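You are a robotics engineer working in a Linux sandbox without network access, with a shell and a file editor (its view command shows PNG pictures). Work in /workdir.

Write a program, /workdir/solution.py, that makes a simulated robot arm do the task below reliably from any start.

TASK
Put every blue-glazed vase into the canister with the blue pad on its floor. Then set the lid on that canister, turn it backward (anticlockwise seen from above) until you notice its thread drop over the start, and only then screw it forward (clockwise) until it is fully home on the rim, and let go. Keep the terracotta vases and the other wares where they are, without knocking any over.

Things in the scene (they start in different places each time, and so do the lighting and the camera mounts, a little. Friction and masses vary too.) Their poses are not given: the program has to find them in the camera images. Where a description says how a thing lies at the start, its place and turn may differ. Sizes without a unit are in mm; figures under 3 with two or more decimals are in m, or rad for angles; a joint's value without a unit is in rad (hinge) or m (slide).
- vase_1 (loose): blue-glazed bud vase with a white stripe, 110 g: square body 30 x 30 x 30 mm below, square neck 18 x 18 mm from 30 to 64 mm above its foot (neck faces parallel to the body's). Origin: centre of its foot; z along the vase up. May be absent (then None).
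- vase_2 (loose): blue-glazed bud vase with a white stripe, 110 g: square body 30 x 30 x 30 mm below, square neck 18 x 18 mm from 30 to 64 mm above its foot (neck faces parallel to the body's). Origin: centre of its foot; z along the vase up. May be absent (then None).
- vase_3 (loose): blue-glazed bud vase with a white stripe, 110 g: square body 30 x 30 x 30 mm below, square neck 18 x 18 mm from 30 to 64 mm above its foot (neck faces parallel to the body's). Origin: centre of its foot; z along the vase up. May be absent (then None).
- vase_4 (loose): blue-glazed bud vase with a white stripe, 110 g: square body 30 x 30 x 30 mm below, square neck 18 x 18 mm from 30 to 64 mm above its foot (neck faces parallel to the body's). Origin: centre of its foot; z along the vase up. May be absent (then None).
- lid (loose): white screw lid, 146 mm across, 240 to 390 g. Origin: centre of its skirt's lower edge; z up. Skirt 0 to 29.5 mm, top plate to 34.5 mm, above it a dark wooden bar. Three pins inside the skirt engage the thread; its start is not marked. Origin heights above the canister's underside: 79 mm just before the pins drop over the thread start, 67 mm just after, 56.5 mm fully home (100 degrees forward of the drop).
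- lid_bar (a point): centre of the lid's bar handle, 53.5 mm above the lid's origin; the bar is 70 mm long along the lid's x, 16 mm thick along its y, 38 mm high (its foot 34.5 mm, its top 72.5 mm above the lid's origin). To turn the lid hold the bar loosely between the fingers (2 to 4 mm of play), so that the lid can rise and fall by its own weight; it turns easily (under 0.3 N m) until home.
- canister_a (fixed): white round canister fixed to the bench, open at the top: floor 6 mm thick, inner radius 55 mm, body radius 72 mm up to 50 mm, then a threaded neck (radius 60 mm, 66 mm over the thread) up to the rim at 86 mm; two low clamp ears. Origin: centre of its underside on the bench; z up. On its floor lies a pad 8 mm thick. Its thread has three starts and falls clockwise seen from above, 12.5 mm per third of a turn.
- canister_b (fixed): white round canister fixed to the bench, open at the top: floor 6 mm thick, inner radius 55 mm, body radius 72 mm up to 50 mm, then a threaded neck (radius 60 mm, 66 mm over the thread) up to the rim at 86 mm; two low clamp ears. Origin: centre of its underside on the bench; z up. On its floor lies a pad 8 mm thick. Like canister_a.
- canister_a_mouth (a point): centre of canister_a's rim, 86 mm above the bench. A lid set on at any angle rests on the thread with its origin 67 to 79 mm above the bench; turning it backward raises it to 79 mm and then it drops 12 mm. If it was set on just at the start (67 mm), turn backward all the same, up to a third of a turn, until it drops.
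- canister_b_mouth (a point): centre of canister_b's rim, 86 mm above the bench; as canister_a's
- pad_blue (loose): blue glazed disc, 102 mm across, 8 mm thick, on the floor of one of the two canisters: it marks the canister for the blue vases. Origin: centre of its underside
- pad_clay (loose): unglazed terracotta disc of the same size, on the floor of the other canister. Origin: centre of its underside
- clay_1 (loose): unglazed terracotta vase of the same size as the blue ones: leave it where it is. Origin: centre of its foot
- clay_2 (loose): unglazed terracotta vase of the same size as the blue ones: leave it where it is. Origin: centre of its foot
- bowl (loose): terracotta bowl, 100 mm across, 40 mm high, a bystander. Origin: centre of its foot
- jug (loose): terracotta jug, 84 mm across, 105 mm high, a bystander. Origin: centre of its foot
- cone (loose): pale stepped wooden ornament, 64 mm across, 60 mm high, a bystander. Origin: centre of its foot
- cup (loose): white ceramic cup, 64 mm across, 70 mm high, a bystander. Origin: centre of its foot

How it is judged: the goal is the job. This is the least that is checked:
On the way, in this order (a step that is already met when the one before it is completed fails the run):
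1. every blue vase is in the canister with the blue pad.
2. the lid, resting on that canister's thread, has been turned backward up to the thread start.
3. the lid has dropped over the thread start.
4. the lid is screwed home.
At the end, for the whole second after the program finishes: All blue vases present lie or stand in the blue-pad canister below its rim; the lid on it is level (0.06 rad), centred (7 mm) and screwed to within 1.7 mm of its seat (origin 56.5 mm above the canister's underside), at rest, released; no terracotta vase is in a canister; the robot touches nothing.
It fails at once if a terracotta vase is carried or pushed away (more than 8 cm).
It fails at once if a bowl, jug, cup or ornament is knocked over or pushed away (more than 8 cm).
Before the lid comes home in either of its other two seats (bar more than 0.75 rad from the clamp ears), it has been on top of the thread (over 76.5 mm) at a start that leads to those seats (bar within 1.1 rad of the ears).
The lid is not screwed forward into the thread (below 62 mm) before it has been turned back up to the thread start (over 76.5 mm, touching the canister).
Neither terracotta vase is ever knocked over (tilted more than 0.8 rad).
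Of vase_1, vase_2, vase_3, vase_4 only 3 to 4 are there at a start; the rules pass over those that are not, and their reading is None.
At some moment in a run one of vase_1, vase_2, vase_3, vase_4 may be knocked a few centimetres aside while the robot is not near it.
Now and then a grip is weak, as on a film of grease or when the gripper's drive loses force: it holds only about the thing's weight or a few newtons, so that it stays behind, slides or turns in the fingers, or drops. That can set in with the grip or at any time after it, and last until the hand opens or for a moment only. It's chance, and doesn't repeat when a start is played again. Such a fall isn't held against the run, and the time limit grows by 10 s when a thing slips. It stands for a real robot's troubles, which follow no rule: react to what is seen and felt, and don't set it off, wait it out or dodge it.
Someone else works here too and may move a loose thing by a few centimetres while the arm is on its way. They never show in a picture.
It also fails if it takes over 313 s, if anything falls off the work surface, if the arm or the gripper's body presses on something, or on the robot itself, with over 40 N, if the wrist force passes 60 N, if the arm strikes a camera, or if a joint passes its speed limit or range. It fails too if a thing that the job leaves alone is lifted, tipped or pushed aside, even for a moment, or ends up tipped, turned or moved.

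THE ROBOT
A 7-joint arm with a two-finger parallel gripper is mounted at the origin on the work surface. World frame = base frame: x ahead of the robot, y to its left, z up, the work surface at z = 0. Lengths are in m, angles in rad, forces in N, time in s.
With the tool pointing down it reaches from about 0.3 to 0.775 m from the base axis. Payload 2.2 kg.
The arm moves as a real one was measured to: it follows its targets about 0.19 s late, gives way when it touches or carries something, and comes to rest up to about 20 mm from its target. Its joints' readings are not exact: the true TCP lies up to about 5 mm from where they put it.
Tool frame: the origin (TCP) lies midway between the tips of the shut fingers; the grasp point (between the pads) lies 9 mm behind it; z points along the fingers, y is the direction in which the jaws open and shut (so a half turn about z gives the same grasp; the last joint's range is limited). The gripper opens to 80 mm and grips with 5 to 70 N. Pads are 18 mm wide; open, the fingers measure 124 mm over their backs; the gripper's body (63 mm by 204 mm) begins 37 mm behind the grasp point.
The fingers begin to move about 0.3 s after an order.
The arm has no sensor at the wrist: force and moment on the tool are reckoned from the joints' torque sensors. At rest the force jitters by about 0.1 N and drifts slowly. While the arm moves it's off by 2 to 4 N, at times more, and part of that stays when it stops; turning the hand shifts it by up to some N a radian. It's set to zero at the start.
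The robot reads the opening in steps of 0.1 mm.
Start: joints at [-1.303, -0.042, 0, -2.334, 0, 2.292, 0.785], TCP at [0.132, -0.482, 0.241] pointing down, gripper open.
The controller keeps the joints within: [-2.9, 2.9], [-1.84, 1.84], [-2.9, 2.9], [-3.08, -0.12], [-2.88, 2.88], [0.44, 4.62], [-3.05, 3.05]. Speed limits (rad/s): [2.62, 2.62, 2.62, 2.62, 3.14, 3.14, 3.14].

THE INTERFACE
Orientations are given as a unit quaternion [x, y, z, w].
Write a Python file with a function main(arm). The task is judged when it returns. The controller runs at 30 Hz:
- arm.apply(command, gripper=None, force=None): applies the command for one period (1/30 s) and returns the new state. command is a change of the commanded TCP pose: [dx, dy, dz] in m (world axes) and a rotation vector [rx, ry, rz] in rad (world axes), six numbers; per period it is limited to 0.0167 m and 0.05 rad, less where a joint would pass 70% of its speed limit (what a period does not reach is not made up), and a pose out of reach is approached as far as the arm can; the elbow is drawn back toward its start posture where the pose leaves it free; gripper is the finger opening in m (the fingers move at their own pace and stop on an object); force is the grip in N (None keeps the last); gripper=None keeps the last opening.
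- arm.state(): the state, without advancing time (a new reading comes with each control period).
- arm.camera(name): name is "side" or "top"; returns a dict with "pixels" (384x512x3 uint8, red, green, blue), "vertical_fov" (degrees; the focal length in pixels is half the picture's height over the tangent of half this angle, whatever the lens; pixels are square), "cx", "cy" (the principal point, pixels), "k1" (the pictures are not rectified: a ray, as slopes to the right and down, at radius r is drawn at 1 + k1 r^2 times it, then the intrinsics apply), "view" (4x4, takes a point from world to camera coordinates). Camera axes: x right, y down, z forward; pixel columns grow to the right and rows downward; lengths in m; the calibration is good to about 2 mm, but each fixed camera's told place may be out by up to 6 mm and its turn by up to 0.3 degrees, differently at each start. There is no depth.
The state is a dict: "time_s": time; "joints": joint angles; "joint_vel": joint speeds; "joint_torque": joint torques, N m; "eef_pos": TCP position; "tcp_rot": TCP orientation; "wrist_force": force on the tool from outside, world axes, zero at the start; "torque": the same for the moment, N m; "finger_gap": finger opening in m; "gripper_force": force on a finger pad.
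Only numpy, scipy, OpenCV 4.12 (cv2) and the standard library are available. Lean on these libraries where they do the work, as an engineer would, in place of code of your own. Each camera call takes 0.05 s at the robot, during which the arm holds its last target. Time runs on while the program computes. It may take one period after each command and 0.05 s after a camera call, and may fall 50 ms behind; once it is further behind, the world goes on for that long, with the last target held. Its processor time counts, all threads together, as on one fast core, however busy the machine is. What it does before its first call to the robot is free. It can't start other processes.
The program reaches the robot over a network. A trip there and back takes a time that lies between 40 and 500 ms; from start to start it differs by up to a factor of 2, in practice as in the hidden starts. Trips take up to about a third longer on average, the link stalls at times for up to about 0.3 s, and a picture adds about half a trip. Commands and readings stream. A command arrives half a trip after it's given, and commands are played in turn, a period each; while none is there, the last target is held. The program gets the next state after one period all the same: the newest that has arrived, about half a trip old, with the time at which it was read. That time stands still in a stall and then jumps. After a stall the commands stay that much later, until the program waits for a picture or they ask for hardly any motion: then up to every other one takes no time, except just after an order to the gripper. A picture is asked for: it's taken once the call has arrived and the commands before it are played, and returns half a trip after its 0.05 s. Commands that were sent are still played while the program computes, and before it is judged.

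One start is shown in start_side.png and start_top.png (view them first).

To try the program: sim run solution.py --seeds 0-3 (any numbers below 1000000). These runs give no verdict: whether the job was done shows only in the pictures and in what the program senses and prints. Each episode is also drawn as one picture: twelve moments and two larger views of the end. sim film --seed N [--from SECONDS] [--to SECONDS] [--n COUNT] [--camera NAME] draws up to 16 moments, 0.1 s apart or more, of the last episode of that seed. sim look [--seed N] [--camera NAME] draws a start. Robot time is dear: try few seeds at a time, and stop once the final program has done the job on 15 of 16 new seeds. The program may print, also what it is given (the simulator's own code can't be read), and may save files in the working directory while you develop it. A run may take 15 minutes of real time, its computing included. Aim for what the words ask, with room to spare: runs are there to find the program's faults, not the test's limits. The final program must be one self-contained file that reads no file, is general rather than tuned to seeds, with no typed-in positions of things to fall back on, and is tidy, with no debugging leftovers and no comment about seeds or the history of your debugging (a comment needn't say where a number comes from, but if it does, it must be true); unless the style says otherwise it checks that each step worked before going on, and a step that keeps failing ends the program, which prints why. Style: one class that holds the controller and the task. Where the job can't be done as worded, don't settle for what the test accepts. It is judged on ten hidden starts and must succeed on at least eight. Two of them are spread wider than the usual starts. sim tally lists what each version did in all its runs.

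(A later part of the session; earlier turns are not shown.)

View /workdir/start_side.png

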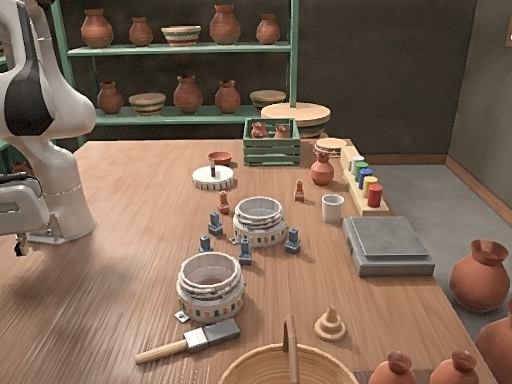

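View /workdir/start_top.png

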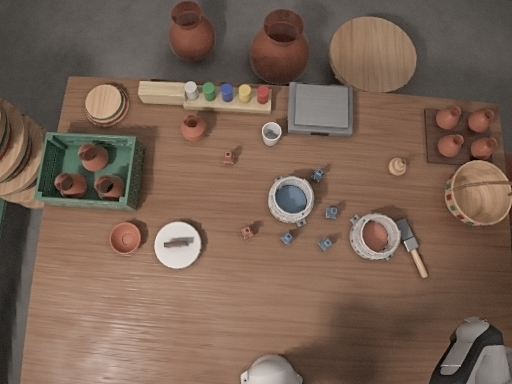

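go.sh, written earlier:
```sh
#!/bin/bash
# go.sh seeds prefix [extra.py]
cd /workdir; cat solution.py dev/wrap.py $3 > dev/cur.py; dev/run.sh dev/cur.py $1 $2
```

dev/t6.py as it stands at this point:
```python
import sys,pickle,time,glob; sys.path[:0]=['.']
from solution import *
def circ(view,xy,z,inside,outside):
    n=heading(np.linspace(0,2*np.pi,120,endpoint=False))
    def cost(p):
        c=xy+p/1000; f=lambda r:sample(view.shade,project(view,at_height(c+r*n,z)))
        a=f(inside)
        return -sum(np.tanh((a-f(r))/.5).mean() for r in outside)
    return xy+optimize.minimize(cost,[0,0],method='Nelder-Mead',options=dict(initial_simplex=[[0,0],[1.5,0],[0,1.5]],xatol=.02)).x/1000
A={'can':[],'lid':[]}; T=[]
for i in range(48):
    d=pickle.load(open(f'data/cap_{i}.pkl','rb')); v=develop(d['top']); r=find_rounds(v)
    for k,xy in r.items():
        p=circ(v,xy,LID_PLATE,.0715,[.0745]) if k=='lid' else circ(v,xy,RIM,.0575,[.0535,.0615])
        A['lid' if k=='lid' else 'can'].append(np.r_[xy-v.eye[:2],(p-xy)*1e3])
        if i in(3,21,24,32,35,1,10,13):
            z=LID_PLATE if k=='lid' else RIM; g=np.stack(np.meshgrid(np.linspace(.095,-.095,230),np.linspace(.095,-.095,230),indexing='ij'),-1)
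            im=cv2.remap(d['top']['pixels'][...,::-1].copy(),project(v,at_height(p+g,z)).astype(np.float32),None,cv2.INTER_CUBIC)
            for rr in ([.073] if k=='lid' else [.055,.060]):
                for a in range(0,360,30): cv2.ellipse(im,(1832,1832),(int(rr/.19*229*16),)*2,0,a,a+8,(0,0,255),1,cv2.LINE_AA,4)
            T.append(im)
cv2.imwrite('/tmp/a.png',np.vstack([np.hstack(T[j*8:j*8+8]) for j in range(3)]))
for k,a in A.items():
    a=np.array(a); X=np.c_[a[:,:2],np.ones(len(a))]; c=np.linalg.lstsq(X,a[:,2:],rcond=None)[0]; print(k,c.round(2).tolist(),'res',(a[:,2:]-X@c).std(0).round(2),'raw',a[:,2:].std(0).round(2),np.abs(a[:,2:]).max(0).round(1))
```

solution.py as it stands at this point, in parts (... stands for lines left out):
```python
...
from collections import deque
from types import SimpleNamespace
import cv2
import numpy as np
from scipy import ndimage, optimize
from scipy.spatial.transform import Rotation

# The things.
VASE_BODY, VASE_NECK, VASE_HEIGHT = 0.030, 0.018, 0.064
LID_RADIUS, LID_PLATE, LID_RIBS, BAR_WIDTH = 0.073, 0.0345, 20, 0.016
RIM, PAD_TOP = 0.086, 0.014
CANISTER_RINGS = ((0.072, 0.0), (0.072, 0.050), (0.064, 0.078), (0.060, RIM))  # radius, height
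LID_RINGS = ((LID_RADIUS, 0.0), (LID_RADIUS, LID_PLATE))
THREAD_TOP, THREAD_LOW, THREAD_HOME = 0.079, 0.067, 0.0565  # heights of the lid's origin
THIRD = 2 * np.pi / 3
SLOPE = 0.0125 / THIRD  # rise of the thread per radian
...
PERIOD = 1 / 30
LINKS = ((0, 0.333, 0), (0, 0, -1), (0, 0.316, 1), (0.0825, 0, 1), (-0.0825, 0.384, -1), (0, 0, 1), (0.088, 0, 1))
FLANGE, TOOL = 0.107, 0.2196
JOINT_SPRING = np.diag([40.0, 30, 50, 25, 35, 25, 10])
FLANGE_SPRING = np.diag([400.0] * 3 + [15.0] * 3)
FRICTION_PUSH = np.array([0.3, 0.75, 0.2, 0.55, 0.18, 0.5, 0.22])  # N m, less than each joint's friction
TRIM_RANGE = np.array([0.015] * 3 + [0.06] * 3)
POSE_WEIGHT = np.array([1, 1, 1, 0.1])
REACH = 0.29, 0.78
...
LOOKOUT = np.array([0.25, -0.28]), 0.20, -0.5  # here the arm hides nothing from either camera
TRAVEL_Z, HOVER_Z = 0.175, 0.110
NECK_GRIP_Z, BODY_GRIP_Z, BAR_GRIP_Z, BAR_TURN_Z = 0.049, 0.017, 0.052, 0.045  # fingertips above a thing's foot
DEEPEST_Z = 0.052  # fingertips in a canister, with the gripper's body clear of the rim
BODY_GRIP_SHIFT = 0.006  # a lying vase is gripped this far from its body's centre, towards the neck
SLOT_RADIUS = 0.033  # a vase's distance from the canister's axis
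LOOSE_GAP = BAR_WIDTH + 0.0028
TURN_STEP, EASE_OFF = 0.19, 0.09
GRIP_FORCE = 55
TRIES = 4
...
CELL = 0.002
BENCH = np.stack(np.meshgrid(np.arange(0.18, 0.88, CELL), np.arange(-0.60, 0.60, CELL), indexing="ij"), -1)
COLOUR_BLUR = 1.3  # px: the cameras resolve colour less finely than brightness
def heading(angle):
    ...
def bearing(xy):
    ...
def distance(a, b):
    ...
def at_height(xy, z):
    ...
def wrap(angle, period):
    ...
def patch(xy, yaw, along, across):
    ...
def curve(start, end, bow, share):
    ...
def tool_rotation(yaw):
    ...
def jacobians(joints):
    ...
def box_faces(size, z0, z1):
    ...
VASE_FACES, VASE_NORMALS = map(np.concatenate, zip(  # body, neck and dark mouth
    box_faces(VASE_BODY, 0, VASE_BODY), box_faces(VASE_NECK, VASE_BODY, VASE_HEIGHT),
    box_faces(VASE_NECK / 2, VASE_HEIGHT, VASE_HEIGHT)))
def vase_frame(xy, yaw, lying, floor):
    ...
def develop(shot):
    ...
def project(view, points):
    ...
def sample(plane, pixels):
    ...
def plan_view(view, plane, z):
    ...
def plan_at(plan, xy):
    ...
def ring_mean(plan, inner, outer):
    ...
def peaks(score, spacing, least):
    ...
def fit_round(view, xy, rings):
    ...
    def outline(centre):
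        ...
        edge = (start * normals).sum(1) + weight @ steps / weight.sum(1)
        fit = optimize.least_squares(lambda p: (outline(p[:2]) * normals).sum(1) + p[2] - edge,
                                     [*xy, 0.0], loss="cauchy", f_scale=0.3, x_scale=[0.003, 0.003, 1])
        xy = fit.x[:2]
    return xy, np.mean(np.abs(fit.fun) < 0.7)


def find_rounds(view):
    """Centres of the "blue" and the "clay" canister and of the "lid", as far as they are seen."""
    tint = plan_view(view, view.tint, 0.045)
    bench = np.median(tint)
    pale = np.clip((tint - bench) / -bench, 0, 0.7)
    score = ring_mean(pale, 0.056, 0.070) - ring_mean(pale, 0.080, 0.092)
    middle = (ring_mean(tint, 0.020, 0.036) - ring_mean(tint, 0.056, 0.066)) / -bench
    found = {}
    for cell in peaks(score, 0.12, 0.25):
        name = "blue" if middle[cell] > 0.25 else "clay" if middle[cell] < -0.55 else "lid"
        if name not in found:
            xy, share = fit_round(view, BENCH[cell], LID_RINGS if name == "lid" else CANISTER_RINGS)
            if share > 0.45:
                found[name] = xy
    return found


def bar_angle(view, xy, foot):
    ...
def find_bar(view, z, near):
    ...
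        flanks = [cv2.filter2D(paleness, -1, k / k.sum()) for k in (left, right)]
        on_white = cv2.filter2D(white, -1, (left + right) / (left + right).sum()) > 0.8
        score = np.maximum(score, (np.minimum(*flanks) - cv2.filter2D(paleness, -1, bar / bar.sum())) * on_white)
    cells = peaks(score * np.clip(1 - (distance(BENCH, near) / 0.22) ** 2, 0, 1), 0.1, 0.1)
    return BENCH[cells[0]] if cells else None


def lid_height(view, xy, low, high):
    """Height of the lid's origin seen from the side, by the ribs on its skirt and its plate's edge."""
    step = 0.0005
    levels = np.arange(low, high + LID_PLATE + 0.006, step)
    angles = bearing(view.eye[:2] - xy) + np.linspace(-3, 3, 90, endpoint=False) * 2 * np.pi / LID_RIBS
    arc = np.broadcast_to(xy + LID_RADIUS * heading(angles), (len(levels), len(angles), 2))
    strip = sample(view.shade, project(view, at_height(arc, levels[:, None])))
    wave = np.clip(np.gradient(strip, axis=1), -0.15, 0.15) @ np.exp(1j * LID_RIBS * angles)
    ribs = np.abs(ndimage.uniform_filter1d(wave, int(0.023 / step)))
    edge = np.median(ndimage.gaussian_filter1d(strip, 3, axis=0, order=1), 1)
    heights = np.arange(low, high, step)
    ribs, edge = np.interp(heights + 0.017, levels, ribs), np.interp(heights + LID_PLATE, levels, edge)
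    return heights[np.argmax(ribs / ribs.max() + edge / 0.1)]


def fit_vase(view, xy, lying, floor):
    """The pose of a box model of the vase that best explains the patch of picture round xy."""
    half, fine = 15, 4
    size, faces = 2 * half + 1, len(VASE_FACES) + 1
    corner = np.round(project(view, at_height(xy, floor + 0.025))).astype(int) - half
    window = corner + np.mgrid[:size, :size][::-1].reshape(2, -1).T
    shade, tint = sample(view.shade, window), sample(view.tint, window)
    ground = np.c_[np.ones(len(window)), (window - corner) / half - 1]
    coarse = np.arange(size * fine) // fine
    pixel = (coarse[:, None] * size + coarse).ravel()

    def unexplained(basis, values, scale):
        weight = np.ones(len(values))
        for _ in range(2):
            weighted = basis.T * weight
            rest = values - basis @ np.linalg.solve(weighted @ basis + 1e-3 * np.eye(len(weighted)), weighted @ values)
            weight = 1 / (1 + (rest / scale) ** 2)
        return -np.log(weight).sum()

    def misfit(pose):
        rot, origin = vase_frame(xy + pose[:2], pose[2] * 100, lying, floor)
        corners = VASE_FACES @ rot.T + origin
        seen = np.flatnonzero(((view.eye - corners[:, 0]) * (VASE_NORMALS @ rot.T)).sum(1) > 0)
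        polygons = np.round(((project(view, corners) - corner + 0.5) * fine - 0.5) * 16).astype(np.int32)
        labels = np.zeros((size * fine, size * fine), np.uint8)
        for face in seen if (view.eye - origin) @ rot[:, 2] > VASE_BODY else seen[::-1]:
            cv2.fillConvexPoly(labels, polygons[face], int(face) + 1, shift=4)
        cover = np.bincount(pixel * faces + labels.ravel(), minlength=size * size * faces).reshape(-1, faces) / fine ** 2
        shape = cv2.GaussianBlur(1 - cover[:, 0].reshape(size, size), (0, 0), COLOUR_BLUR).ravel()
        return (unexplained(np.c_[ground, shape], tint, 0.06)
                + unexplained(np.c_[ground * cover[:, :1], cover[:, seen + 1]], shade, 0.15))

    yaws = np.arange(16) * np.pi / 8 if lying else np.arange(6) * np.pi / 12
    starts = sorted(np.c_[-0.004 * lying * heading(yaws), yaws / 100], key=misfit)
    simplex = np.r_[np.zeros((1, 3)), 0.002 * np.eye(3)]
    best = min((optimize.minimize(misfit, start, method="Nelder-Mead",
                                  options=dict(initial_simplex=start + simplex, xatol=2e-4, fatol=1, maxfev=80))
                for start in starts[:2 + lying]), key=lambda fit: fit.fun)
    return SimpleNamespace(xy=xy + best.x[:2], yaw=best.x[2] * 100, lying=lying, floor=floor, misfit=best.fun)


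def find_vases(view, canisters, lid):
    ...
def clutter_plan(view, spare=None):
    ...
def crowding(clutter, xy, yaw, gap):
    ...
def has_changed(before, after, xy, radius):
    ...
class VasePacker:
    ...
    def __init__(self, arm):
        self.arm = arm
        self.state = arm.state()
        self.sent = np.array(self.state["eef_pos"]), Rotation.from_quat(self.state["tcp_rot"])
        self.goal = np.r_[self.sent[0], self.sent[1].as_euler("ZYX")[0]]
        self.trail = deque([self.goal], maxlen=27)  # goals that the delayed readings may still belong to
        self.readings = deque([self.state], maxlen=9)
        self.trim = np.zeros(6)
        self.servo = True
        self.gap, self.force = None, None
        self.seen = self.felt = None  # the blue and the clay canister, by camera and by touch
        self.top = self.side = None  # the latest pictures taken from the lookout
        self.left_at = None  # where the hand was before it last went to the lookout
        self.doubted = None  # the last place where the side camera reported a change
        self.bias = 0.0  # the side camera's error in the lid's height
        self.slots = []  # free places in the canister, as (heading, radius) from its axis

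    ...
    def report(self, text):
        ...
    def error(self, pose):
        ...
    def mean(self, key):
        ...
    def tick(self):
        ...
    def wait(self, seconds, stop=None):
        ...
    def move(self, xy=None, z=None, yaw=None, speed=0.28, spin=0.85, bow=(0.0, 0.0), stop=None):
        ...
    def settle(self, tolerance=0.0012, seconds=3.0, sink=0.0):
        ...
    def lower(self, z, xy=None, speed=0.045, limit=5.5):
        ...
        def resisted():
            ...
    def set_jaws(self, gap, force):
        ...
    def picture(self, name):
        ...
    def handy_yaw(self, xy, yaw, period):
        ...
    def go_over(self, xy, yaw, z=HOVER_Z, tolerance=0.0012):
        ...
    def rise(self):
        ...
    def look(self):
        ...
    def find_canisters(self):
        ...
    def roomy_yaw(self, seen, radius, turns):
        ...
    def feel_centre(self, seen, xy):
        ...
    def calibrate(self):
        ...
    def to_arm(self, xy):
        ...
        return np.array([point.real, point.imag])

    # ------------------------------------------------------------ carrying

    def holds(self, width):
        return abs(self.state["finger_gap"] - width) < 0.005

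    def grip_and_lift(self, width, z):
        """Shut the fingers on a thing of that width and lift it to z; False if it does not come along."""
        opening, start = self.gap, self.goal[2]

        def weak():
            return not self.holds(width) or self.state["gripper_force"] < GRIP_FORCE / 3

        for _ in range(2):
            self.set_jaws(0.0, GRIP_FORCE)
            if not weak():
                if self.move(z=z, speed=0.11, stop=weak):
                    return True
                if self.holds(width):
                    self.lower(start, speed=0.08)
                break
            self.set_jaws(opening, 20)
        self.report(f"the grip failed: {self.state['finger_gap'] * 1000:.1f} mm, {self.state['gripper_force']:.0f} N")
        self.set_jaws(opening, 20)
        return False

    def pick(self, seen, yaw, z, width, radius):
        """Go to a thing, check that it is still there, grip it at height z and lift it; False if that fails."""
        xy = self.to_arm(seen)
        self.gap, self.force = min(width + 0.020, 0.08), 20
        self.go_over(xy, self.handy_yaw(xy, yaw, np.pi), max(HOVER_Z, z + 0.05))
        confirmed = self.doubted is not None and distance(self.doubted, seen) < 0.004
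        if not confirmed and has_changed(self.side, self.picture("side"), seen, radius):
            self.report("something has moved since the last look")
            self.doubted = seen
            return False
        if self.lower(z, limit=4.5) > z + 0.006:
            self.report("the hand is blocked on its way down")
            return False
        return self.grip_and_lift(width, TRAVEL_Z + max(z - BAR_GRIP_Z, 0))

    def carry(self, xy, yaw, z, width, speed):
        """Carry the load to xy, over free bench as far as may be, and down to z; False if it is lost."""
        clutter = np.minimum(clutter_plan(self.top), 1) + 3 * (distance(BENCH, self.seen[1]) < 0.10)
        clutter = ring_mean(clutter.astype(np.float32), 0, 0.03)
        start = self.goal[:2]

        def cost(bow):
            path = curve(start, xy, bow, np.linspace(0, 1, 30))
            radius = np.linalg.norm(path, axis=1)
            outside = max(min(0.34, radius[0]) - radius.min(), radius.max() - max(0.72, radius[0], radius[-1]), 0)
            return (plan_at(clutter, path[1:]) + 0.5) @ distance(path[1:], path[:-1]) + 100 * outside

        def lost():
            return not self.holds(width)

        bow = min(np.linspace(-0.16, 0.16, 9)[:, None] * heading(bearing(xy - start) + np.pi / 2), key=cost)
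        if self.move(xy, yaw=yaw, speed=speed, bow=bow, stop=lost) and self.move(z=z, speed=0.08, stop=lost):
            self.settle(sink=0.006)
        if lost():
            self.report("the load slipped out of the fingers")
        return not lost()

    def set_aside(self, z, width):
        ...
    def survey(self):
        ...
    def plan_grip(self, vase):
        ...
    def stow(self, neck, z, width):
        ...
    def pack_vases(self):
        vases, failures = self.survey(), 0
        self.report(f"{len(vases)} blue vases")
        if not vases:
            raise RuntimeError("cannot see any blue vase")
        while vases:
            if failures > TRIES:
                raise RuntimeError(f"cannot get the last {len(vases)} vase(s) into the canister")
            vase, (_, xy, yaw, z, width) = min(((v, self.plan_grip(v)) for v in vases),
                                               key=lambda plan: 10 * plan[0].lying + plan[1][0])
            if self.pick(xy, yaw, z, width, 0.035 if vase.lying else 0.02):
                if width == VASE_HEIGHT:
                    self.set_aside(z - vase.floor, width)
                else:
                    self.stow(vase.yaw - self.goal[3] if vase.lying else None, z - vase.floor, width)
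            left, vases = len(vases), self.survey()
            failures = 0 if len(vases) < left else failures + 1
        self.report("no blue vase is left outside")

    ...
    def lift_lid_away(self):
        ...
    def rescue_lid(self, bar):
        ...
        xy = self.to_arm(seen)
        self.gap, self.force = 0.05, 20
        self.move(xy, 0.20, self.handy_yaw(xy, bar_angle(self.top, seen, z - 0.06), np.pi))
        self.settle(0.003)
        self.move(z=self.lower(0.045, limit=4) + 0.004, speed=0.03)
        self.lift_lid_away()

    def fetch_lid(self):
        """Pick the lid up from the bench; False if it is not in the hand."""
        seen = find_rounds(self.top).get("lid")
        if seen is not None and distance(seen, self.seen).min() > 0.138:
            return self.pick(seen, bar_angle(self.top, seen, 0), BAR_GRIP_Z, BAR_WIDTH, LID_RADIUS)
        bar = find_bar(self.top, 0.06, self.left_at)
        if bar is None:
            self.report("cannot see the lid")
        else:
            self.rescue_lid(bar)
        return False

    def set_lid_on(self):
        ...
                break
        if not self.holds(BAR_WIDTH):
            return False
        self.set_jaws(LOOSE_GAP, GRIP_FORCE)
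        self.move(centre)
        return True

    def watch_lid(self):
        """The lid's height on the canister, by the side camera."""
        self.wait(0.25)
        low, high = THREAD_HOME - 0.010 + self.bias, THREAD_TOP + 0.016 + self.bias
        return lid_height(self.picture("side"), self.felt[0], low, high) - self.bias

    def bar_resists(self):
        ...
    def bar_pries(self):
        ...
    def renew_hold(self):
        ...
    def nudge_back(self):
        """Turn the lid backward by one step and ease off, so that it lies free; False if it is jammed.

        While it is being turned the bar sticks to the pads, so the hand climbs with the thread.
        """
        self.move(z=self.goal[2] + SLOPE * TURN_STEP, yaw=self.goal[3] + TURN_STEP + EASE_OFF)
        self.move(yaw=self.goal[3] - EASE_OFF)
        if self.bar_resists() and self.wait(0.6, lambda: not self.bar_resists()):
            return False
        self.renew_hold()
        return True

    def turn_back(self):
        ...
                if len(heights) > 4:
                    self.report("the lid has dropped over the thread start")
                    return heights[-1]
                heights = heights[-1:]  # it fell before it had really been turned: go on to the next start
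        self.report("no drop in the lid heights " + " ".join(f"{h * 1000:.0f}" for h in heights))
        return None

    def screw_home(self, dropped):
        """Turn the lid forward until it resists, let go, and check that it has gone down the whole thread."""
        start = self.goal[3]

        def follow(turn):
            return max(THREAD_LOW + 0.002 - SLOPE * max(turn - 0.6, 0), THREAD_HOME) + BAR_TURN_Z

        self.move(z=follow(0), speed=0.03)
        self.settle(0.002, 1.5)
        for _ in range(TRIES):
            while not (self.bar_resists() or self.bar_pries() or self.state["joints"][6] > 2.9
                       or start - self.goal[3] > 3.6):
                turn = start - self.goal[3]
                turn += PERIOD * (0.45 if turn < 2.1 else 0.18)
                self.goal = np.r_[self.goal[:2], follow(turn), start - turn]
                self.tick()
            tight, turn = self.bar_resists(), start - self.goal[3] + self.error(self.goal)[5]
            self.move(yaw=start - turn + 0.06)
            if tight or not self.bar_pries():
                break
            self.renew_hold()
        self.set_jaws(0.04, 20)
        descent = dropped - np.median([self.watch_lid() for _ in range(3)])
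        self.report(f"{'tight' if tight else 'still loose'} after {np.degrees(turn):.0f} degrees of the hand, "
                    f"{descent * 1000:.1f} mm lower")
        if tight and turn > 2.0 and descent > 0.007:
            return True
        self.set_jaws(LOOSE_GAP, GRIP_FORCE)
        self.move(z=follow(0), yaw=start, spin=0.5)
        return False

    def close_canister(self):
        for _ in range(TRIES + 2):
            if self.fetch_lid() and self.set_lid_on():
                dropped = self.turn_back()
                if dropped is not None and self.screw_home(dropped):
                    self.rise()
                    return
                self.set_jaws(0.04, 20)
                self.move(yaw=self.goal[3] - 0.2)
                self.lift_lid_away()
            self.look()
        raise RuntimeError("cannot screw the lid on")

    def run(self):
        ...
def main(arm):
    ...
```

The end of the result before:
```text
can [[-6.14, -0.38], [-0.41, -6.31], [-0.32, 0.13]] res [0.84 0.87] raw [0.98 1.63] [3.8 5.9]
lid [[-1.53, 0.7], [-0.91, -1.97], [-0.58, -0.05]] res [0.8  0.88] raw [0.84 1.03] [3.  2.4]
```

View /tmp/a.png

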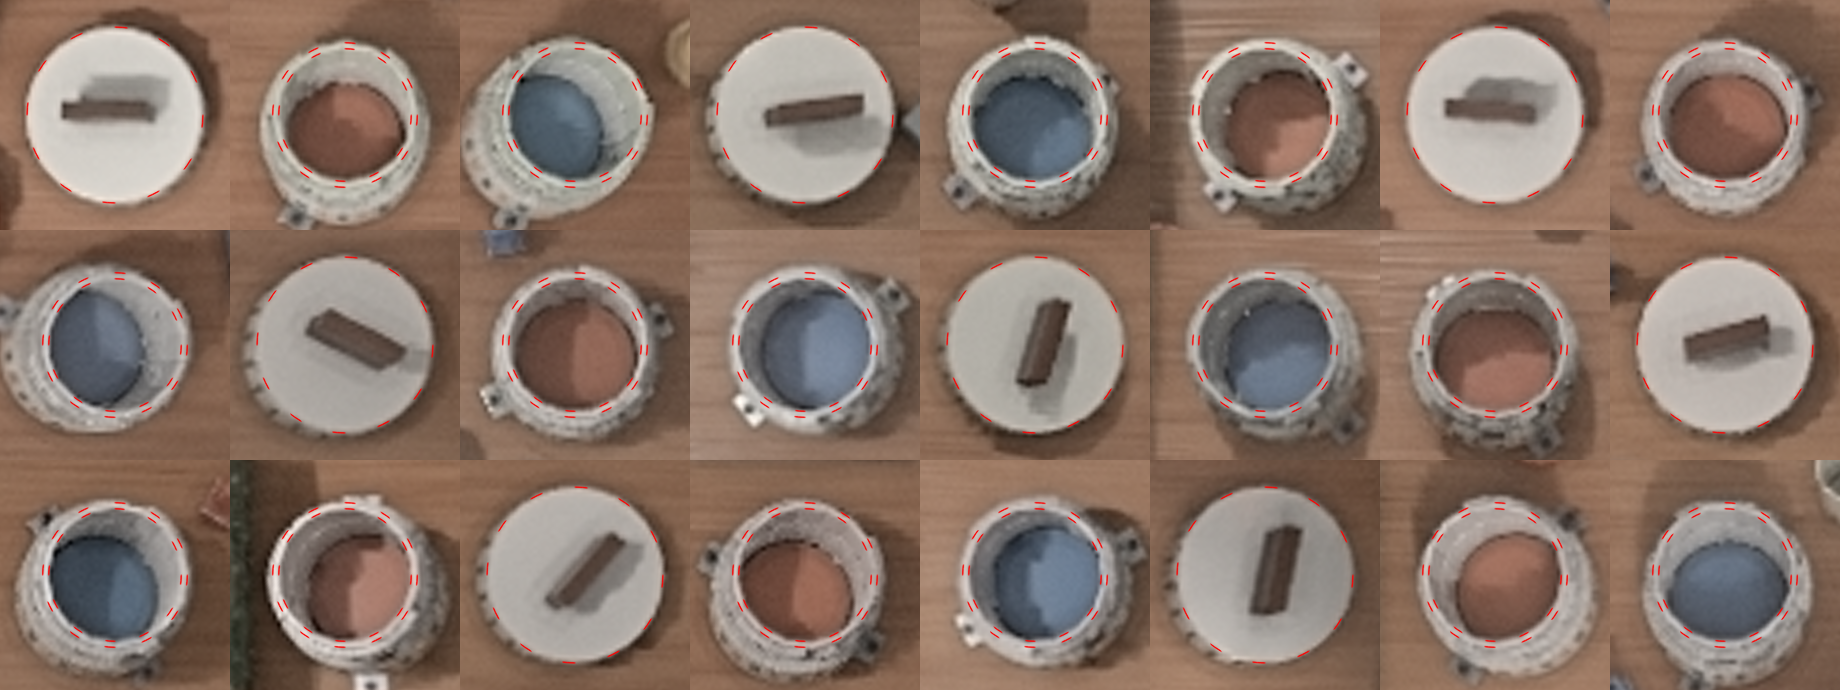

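```bash
cd /workdir; cat > dev/t7.py <<'E'
exec(open('dev/t6.py').read().split("A={")[0])
D={0:[[-4.1,-.6],[-5.5,-1.8]],1:[[5,-13.2],[3.8,-10.4]],2:[[-7.2,.5],[-6.2,-1.2]],3:[[-2.7,4],[-2.7,0]],4:[[5.3,-.5],[3,-1]],21:[[-6.8,-10],[-8.5,-6.8]],24:[[4.1,-8.2],[6,-10.8]],32:[[2.2,-10.4],[-.5,-8.8]],35:[[-1.9,-3.2],[-1.6,-5.1]]}
for i,o in D.items():
    v=develop(pickle.load(open(f'data/cap_{i}.pkl','rb'))['top']); r=find_rounds(v); S=np.array([r['blue'],r['clay']]); F=S+np.array(o)/1e3
    P=np.array([circ(v,xy,RIM,.0575,[.0535,.0615]) for xy in S]); out=[]
    for X in (S,P,v.eye[:2]+(S-v.eye[:2])*.9938):
        z=lambda a:np.dot(a[1]-a[0],[1,1j]); g=z(F)/z(X)-1; out.append(f'd {abs(z(F)-z(X))*1e3:.1f} scale {g.real*100:5.2f} rot {g.imag*100:5.2f}')
    print(i,f'{distance(*S):.2f}',' | '.join(out))
E
python3 dev/t7.py
```

```text
0 0.27 d 1.8 scale -0.58 rot  0.37 | d 0.3 scale -0.05 rot  0.08 | d 1.0 scale  0.04 rot  0.38
1 0.41 d 3.0 scale  0.62 rot  0.40 | d 2.6 scale  0.60 rot -0.19 | d 5.4 scale  1.25 rot  0.41
2 0.49 d 2.0 scale -0.36 rot -0.19 | d 0.8 scale -0.12 rot -0.10 | d 1.6 scale  0.26 rot -0.19
3 0.31 d 4.0 scale -1.28 rot  0.25 | d 0.7 scale -0.12 rot -0.21 | d 2.2 scale -0.67 rot  0.26
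4 0.53 d 2.4 scale -0.12 rot  0.43 | d 2.8 scale  0.45 rot  0.26 | d 3.5 scale  0.51 rot  0.43
21 0.28 d 3.6 scale -1.29 rot -0.18 | d 0.8 scale -0.27 rot  0.10 | d 1.9 scale -0.67 rot -0.18
24 0.51 d 3.2 scale -0.52 rot -0.36 | d 2.1 scale  0.26 rot -0.32 | d 1.9 scale  0.10 rot -0.36
32 0.42 d 3.1 scale -0.63 rot -0.41 | d 1.3 scale  0.20 rot -0.25 | d 1.7 scale -0.01 rot -0.41
35 0.24 d 1.9 scale -0.76 rot  0.22 | d 0.9 scale -0.15 rot -0.33 | d 0.6 scale -0.14 rot  0.22
```

```bash
cd /workdir; cat > dev/t8.py <<'E'
import sys,pickle,time,glob; sys.path[:0]=['.']
from solution import *
def cues(view, xy, low, high):
    step = 0.0005
    levels = np.arange(low-.005, high + LID_PLATE + 0.006, step)
    angles = bearing(view.eye[:2] - xy) + np.linspace(-3, 3, 90, endpoint=False) * 2 * np.pi / LID_RIBS
    arc = np.broadcast_to(xy + LID_RADIUS * heading(angles), (len(levels), len(angles), 2))
    px=project(view, at_height(arc, levels[:, None])); strip = sample(view.shade, px)
    wave = np.clip(np.gradient(strip, axis=1), -0.15, 0.15) @ np.exp(1j * LID_RIBS * angles)
    heights = np.arange(low, high, step)
    tot=ndimage.uniform_filter1d(wave, int(0.023 / step)); i=np.argmax(np.abs(tot)*(levels>low+.017)*(levels<high+.017))
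    w=np.real(wave*np.conj(tot[i]))/abs(tot[i])**2; w=np.clip(ndimage.gaussian_filter1d(w,2)-.3,0,.5)*(np.abs(levels-levels[i])<.018)
    c=w@levels/w.sum()-.017
    edge = np.median(ndimage.gaussian_filter1d(strip, 3, axis=0, order=1), 1); e=np.interp(heights + LID_PLATE, levels, edge)
    return levels[i]-.017,c,heights[np.argmax(e*(np.abs(heights-c)<.003))],lid_height(view,xy,low,high)
for f in sys.argv[1:]:
    log,pics=pickle.load(open(f,'rb'))
    P=[p for p in pics if p[0] in('watch_lid','set_lid_on')]
    H=np.array([cues(develop(p[4]),p[3][:2],.04,.11) for p in P])*1e3
    print(f)
    for k in range(4): print('  ',' '.join('%5.1f'%h for h in H[:,k]))
E
python3 dev/t8.py data/b_*.pkl data/t_*.pkl data/a_1.pkl data/a_3.pkl
```

```text
data/b_21.pkl
    88.0  61.5  61.0  63.5  64.5  65.0  67.5  68.0  69.0  69.5  72.0  60.5  61.0  48.5  48.5  48.5
    88.1  60.9  61.1  63.5  64.1  65.2  66.6  67.4  68.9  69.5  71.2  60.0  61.2  48.4  48.4  48.4
    89.5  58.0  58.5  64.5  61.5  62.5  69.5  70.0  71.5  71.5  74.0  62.5  64.0  51.0  51.0  51.0
    89.5  62.5  57.0  64.5  60.0  60.5  69.0  69.5  71.5  71.0  72.5  62.5  64.0  50.0  50.0  50.0
data/b_24.pkl
    90.0  63.0  64.5  64.5  66.0  66.5  68.0  69.5  71.0  73.5  73.5  72.5  73.0  74.5  73.5  68.0  65.5  60.5  60.5  60.5  84.0  69.0  69.0  71.0  59.0  60.5  48.0  48.0  48.0
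    89.8  63.0  64.0  64.3  65.4  66.5  67.7  69.3  70.7  73.0  73.3  72.3  72.9  74.1  73.7  66.4  65.9  60.1  60.0  60.0  83.8  69.1  68.8  70.4  59.0  60.5  47.5  47.7  47.7
    92.5  65.5  66.5  67.0  68.0  69.5  70.5  72.0  73.5  75.5  76.0  75.0  71.5  71.5  73.5  63.5  63.5  63.0  62.5  62.5  86.5  71.5  71.5  73.0  62.0  63.0  50.5  50.5  50.5
    92.0  65.5  66.5  67.0  67.5  69.5  70.5  72.0  73.5  76.0  76.5  75.5  71.5  72.0  73.5  62.0  64.0  63.5  63.5  63.5  86.5  71.5  72.0  73.0  61.5  63.0  50.0  50.5  50.0
data/b_32.pkl
    97.0  83.0  70.5  73.0  73.5  75.0  76.5  77.5  77.5  79.5  79.5  80.5  81.5  71.0  72.0  59.5  59.0  59.5
    97.0  82.8  70.7  72.6  73.4  74.7  76.0  77.8  77.3  79.1  79.2  80.6  81.3  70.6  71.7  59.5  59.3  59.2
    99.0  85.5  71.5  74.0  75.5  77.0  77.5  79.5  79.5  81.5  82.0  82.5  82.5  72.5  72.0  61.5  62.0  62.0
    99.0  85.0  71.5  73.5  75.5  76.5  77.5  79.5  79.5  80.5  81.0  82.5  82.5  72.5  72.0  62.5  63.0  62.5
data/b_35.pkl
    85.0  64.0  64.5  66.0  67.0  68.0  69.0  71.0  59.0  60.0  47.5  47.0  47.5
    84.9  63.5  64.4  65.6  66.6  67.9  68.9  70.6  58.9  60.0  46.9  46.9  46.9
    86.5  62.5  63.5  68.5  69.5  70.5  70.5  73.0  61.5  62.5  49.0  49.0  49.5
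    85.5  63.0  63.5  66.5  68.5  70.0  70.5  72.5  60.5  61.0  48.5  48.5  48.5
data/t_2.pkl
    73.5  75.0  75.5  78.0  66.5  68.5
    73.4  74.5  75.5  77.2  66.3  67.8
    76.0  77.0  78.0  79.5  68.5  68.5
    76.5  76.5  76.0  77.0  68.0  68.5
data/t_4.pkl
    68.0  68.0  69.5  70.5  72.5  73.0  63.0  64.5
    67.9  67.9  69.4  70.4  72.4  72.9  62.6  64.2
    70.5  70.0  72.0  73.0  75.0  75.5  65.5  67.0
    70.5  70.0  73.0  73.0  75.0  76.0  65.5  67.5
data/a_1.pkl
    93.5  68.5  68.5  68.5  69.0  71.5  72.0  60.5  60.5  51.0
    93.8  68.3  68.3  68.3  68.8  71.1  71.5  60.1  60.1  50.6
    96.5  71.0  71.0  71.0  71.5  72.0  74.0  63.0  63.0  53.5
    95.0  71.5  71.0  71.5  72.0  72.0  76.0  63.0  63.0  53.5
data/a_3.pkl
    93.5  62.0  62.5  63.5  65.0  65.5  66.5  67.0  68.0  69.5  70.5  71.0  72.0  62.0  62.0  50.0
    92.9  62.0  62.2  63.0  64.4  65.2  66.4  66.7  67.8  68.8  70.1  71.1  71.6  61.4  61.4  49.8
    95.5  65.0  64.5  65.0  66.5  66.5  67.5  68.5  70.0  71.0  73.0  73.0  74.5  64.0  64.0  52.5
    96.0  65.5  64.5  65.0  66.0  66.5  67.5  68.5  70.0  70.5  72.5  72.5  74.0  64.0  63.5  52.5
```

```bash
cd /workdir; python3 - <<'E'
s=open('solution.py').read()
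def rep(a,b):
    global s
    assert s.count(a)==1,(s.count(a),a); s=s.replace(a,b)
def between(a,b,new):
    global s
    i=s.index(a); j=s.index(b,i); s=s[:i]+new+s[j:]
rep("LID_RADIUS, LID_PLATE, LID_RIBS, BAR_WIDTH = 0.073, 0.0345, 20, 0.016","LID_RADIUS, LID_PLATE = 0.073, 0.0345\nRIB_COUNT, RIB_MIDDLE, RIB_LENGTH = 20, 0.0145, 0.023  # the dark ribs on the lid's skirt\nBAR_LENGTH, BAR_WIDTH = 0.070, 0.016")
rep("def find_rounds(view):",'''def fit_circle(view, xy, z, bright, darker):
    """Refine a centre so that the circle of one radius at height z is brighter than those of the others."""
    around = heading(np.linspace(0, 2 * np.pi, 120, endpoint=False))
    circles = np.array([bright, *darker])[:, None, None] * around

    def dullness(centre):
        shade = sample(view.shade, project(view, at_height(centre + circles, z)))
        return np.tanh(2 * (shade[1:] - shade[0])).mean()

    simplex = xy + np.r_[np.zeros((1, 2)), 0.0015 * np.eye(2)]
    return optimize.minimize(dullness, xy, method="Nelder-Mead", options=dict(initial_simplex=simplex, xatol=5e-5)).x


def find_rounds(view):''')
rep('''                found[name] = xy
''','''                top = (LID_PLATE, 0.0715, [0.0745]) if name == "lid" else (RIM, 0.0575, [0.0535, 0.0615])
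                found[name] = fit_circle(view, xy, *top)
''')
between("def lid_height(","def fit_vase(",'''def lid_height(view, xy, low, high):
    """Height of the lid's origin, between low and high, by the band of ribs on the near side of its skirt."""
    step = 0.0005
    heights = np.arange(low - RIB_LENGTH, high + RIB_LENGTH, step)
    angles = bearing(view.eye[:2] - xy) + np.linspace(-3, 3, 90, endpoint=False) * 2 * np.pi / RIB_COUNT
    arc = np.broadcast_to(xy + LID_RADIUS * heading(angles), (len(heights), len(angles), 2))
    strip = sample(view.shade, project(view, at_height(arc, heights[:, None] + RIB_MIDDLE)))
    wave = np.clip(np.gradient(strip, axis=1), -0.15, 0.15) @ np.exp(1j * RIB_COUNT * angles)
    band = ndimage.uniform_filter1d(wave, round(RIB_LENGTH / step))
    best = np.argmax(np.abs(band) * (heights > low) * (heights < high))
    weight = np.clip(ndimage.gaussian_filter1d((wave / band[best]).real, 2) - 0.3, 0, 0.5)
    return np.average(heights, weights=weight * (np.abs(heights - heights[best]) < 0.8 * RIB_LENGTH))


''')
between("    def pick(self","    def carry(",'''    def approach(self, seen, yaw, z, width, radius):
        """Bring the opened fingers over a thing; False if it has moved since the last look."""
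        xy = self.to_arm(seen)
        self.gap, self.force = min(width + 0.020, 0.08), 20
        self.go_over(xy, self.handy_yaw(xy, yaw, np.pi), max(HOVER_Z, z + 0.05))
        confirmed = self.doubted is not None and distance(self.doubted, seen) < 0.004
        if not confirmed and has_changed(self.side, self.picture("side"), seen, radius):
            self.report("something has moved since the last look")
            self.doubted = seen
            return False
        return True

    def reach_down(self, z):
        blocked = self.lower(z, limit=4.5) > z + 0.006
        if blocked:
            self.report("the hand is blocked on its way down")
        return not blocked

''')
rep('''    def grip_and_lift(self, width, z):
        """Shut the fingers on a thing of that width and lift it to z; False if it does not come along."""
        opening, start = self.gap, self.goal[2]
''','''    def grip_and_lift(self, width, z=None):
        """Shut the fingers on a thing of that width and lift it; False if it does not come along."""
        opening, start = self.gap, self.goal[2]
        z = z or TRAVEL_Z + max(start - BAR_GRIP_Z, 0)
''')
rep('''            if not weak():
''','''            self.grip_z = self.state["eef_pos"][2]
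            if not weak():
''')
rep("        self.bias = 0.0  #","        self.grip_z = None  # the fingertips' height at the last grip\n        self.bias = 0.0  #")
rep("            if self.pick(xy, yaw, z, width, 0.035 if vase.lying else 0.02):","            radius = 0.035 if vase.lying else 0.02\n            if self.approach(xy, yaw, z, width, radius) and self.reach_down(z) and self.grip_and_lift(width):")
between("    def fetch_lid(","    def watch_lid(",'''    def pick_lid(self, seen):
        """Centre the lid by squeezing its bar end to end, then grip the bar across and lift it."""
        angle = bar_angle(self.top, seen, 0)
        tall = (clutter_plan(self.top) > 2).astype(np.float32)
        z = BAR_GRIP_Z + 0.010 * (crowding(tall, seen, angle, 0)[1] > 0.01)  # the body must clear a tall neighbour
        if not self.approach(seen, angle + np.pi / 2, z, BAR_LENGTH, LID_RADIUS):
            return False
        xy = self.goal[:2]
        if self.reach_down(0.062):
            if abs(self.set_jaws(0.0, 30) - BAR_LENGTH) < 0.003:
                xy = self.state["eef_pos"][:2]
            self.set_jaws(0.08, 30)
        self.move(z=0.09, speed=0.1)
        self.gap = BAR_WIDTH + 0.024
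        self.move(xy, yaw=self.handy_yaw(xy, angle, np.pi))
        self.settle(0.001, sink=0.004)
        return self.reach_down(z) and self.grip_and_lift(BAR_WIDTH)

    def fetch_lid(self):
        """Pick the lid up from the bench; False if it is not in the hand."""
        seen = find_rounds(self.top).get("lid")
        if seen is not None and distance(seen, self.seen).min() > 0.138:
            return self.pick_lid(seen)
        bar = find_bar(self.top, 0.06, self.left_at)
        if bar is None:
            self.report("cannot see the lid")
        else:
            self.rescue_lid(bar)
        return False

    def set_lid_on(self):
        """Rest the held lid on the thread and loosen the grip; False if it is lost on the way."""
        centre = self.felt[0]
        yaw = bearing(centre) + 0.1  # leaves the last joint room for both turns
        if not self.carry(centre, yaw, self.grip_z + RIM + 0.016, BAR_WIDTH, 0.2):
            return False
        held = self.state["eef_pos"][2] - self.grip_z
        self.bias = lid_height(self.picture("side"), centre, held - 0.025, held + 0.015) - held
        # Off centre, the skirt catches on the thread just above the highest proper rest.
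        for along, across in 0.0035 * np.array([(1, 0), (-1, 0), (0, 1), (0, -1), (0, 0)]):
            rest = self.lower(self.grip_z + THREAD_LOW - 0.004, speed=0.02, limit=4.5) - self.grip_z
            self.report(f"the lid rests {rest * 1000:.0f} mm high")
            if rest < THREAD_TOP + 0.002 or not self.holds(BAR_WIDTH):
                break
            self.move(z=self.goal[2] + 0.008, speed=0.03)
            self.move(centre + along * heading(yaw) + across * heading(yaw + np.pi / 2))
            self.settle(seconds=1.5)
        else:  # equally high everywhere: the bar has slid down in the fingers
            self.lower(self.grip_z + THREAD_LOW, speed=0.02, limit=4.5)
        if not self.holds(BAR_WIDTH):
            self.report("the lid slipped out of the fingers")
            return False
        self.set_jaws(LOOSE_GAP, GRIP_FORCE)
        self.move(centre)
        return True

''')
between("        self.move(z=self.goal[2] + SLOPE * TURN_STEP","    def screw_home(",'''        def jammed():
            return self.state["gripper_force"] > 30

        free = self.move(z=self.goal[2] + SLOPE * TURN_STEP, yaw=self.goal[3] + TURN_STEP + EASE_OFF, stop=jammed)
        free &= self.move(yaw=self.goal[3] - EASE_OFF, stop=jammed)
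        self.renew_hold()
        return free

    def turn_back(self):
        """Turn the lid backward until it is seen to drop; returns the height it dropped from, or None."""
        heights = [self.watch_lid()]
        while self.state["joints"][6] > -2.65:
            if len(heights) == 1:
                self.move(z=np.clip(heights[0], THREAD_LOW, THREAD_TOP) + BAR_TURN_Z, speed=0.03)
                self.settle(0.002, 1.5)
            if not self.nudge_back():
                self.report("the lid jams")
                break
            heights.append(self.watch_lid())
            # The drop counts once it has lasted a further step, which takes all three pins past their starts.
            top = max(heights[-5:])
            if max(heights[-2:]) < top - 0.0065:
                self.report("the lid dropped; heights in mm: " + " ".join(f"{h * 1000:.0f}" for h in heights))
                if len(heights) > 4:
                    return top
                heights = heights[-1:]  # it fell before it had really been turned: go on to the next start
        self.report("the lid did not drop; heights in mm: " + " ".join(f"{h * 1000:.0f}" for h in heights))
        return None

''')
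rep("def screw_home(self, dropped):","def screw_home(self, top):")
rep("descent = dropped - np.median([self.watch_lid() for _ in range(3)])","descent = top - self.watch_lid()")
rep('''mm lower")
        if tight and turn > 2.0 and descent > 0.007:''','''mm below the top of the thread")
        if tight and turn > 2.4 and descent > THREAD_TOP - THREAD_HOME - 0.006:''')
rep('''                dropped = self.turn_back()
                if dropped is not None and self.screw_home(dropped):''','''                top = self.turn_back()
                if top is not None and self.screw_home(top):''')
open('solution.py','w').write(s)
E
dev/go.sh 100-103 c
```

```text
seed 100: ran (184.04 s, 3.38 s of it while the program computed)
  peaks (forces smoothed over 0.04 s; joint_speed as a share of its limit): {'wrist_N': 9.17, 'joint_speed': 0.36}; upsets: ['vase_4 knocked at 8.1 s']
  printed:
      32.3 s  canisters felt [[3.8, 5.8], [3.6, 7.7]] mm from where they are seen
      37.3 s  4 blue vases
      57.0 s  a vase is in the canister
      80.6 s  a vase is in the canister
     104.0 s  a vase is in the canister
     127.2 s  a vase is in the canister
     131.6 s  no blue vase is left outside
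     155.7 s  the lid rests 75 mm high
     169.2 s  the lid dropped; heights in mm: 74 76 77 78 79 79 69 70
     181.7 s  tight after 168 degrees of the hand, 23.1 mm below the top of the thread
     182.6 s  done: the lid is home
seed 101: ran (207.58 s, 4.0 s of it while the program computed)
  peaks (forces smoothed over 0.04 s; joint_speed as a share of its limit): {'wrist_N': 14.42, 'joint_speed': 0.41}; upsets: ['vase_1 knocked at 30.5 s']
  printed:
      32.7 s  canisters felt [[0.8, 0.2], [-0.2, -1.4]] mm from where they are seen
      36.4 s  4 blue vases
      57.5 s  a vase is in the canister
      81.0 s  a vase is in the canister
     107.4 s  a vase is in the canister
     134.1 s  a vase is in the canister
     139.2 s  no blue vase is left outside
     166.2 s  the lid rests 71 mm high
     187.0 s  the lid dropped; heights in mm: 70 71 72 74 75 76 77 76 80 80 69 69
     195.6 s  tight after 83 degrees of the hand, 13.0 mm below the top of the thread
     206.0 s  stopped: the lid is stuck
seed 102: ran (229.57 s, 5.02 s of it while the program computed)
  peaks (forces smoothed over 0.04 s; joint_speed as a share of its limit): {'wrist_N': 17.95, 'joint_speed': 0.31}; upsets: ['vase_3 knocked at 22.1 s', 'vase_1 was moved 26 mm at 26.7 s']
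  printed:
      37.3 s  canisters felt [[-5.2, -5.2], [-6.1, -4.1]] mm from where they are seen
      40.6 s  4 blue vases
      61.5 s  a vase is in the canister
      85.2 s  a vase is in the canister
      93.8 s  something has moved since the last look
     118.7 s  a vase is in the canister
     145.2 s  a vase is in the canister
     150.5 s  no blue vase is left outside
     167.5 s  the grip failed: 15.9 mm, 17 N
     201.8 s  the lid rests 74 mm high
     215.5 s  the lid dropped; heights in mm: 74 75 76 78 78 80 70 70
     227.2 s  tight after 158 degrees of the hand, 23.0 mm below the top of the thread
     228.1 s  done: the lid is home
seed 103: ran (167.57 s, 2.72 s of it while the program computed)
  peaks (forces smoothed over 0.04 s; joint_speed as a share of its limit): {'wrist_N': 12.24, 'joint_speed': 0.35}; upsets: ['vase_2 was moved 18 mm at 3.1 s', 'vase_3 knocked at 23.4 s']
  printed:
      38.3 s  canisters felt [[1.7, -12.6], [1.7, -11.4]] mm from where they are seen
      41.6 s  3 blue vases
      59.9 s  a vase is in the canister
      82.1 s  a vase is in the canister
     105.4 s  a vase is in the canister
     110.5 s  no blue vase is left outside
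     133.4 s  the lid rests 72 mm high
     151.8 s  the lid dropped; heights in mm: 72 74 74 75 77 79 84 82 82 69 70
     165.2 s  tight after 170 degrees of the hand, 26.4 mm below the top of the thread
     166.1 s  done: the lid is home
seed 100 drawn, picture: /workdir/pics/film_67_100.png
seed 101 drawn, picture: /workdir/pics/film_67_101.png
seed 102 drawn, picture: /workdir/pics/film_67_102.png
seed 103 drawn, picture: /workdir/pics/film_67_103.png
4 run
```

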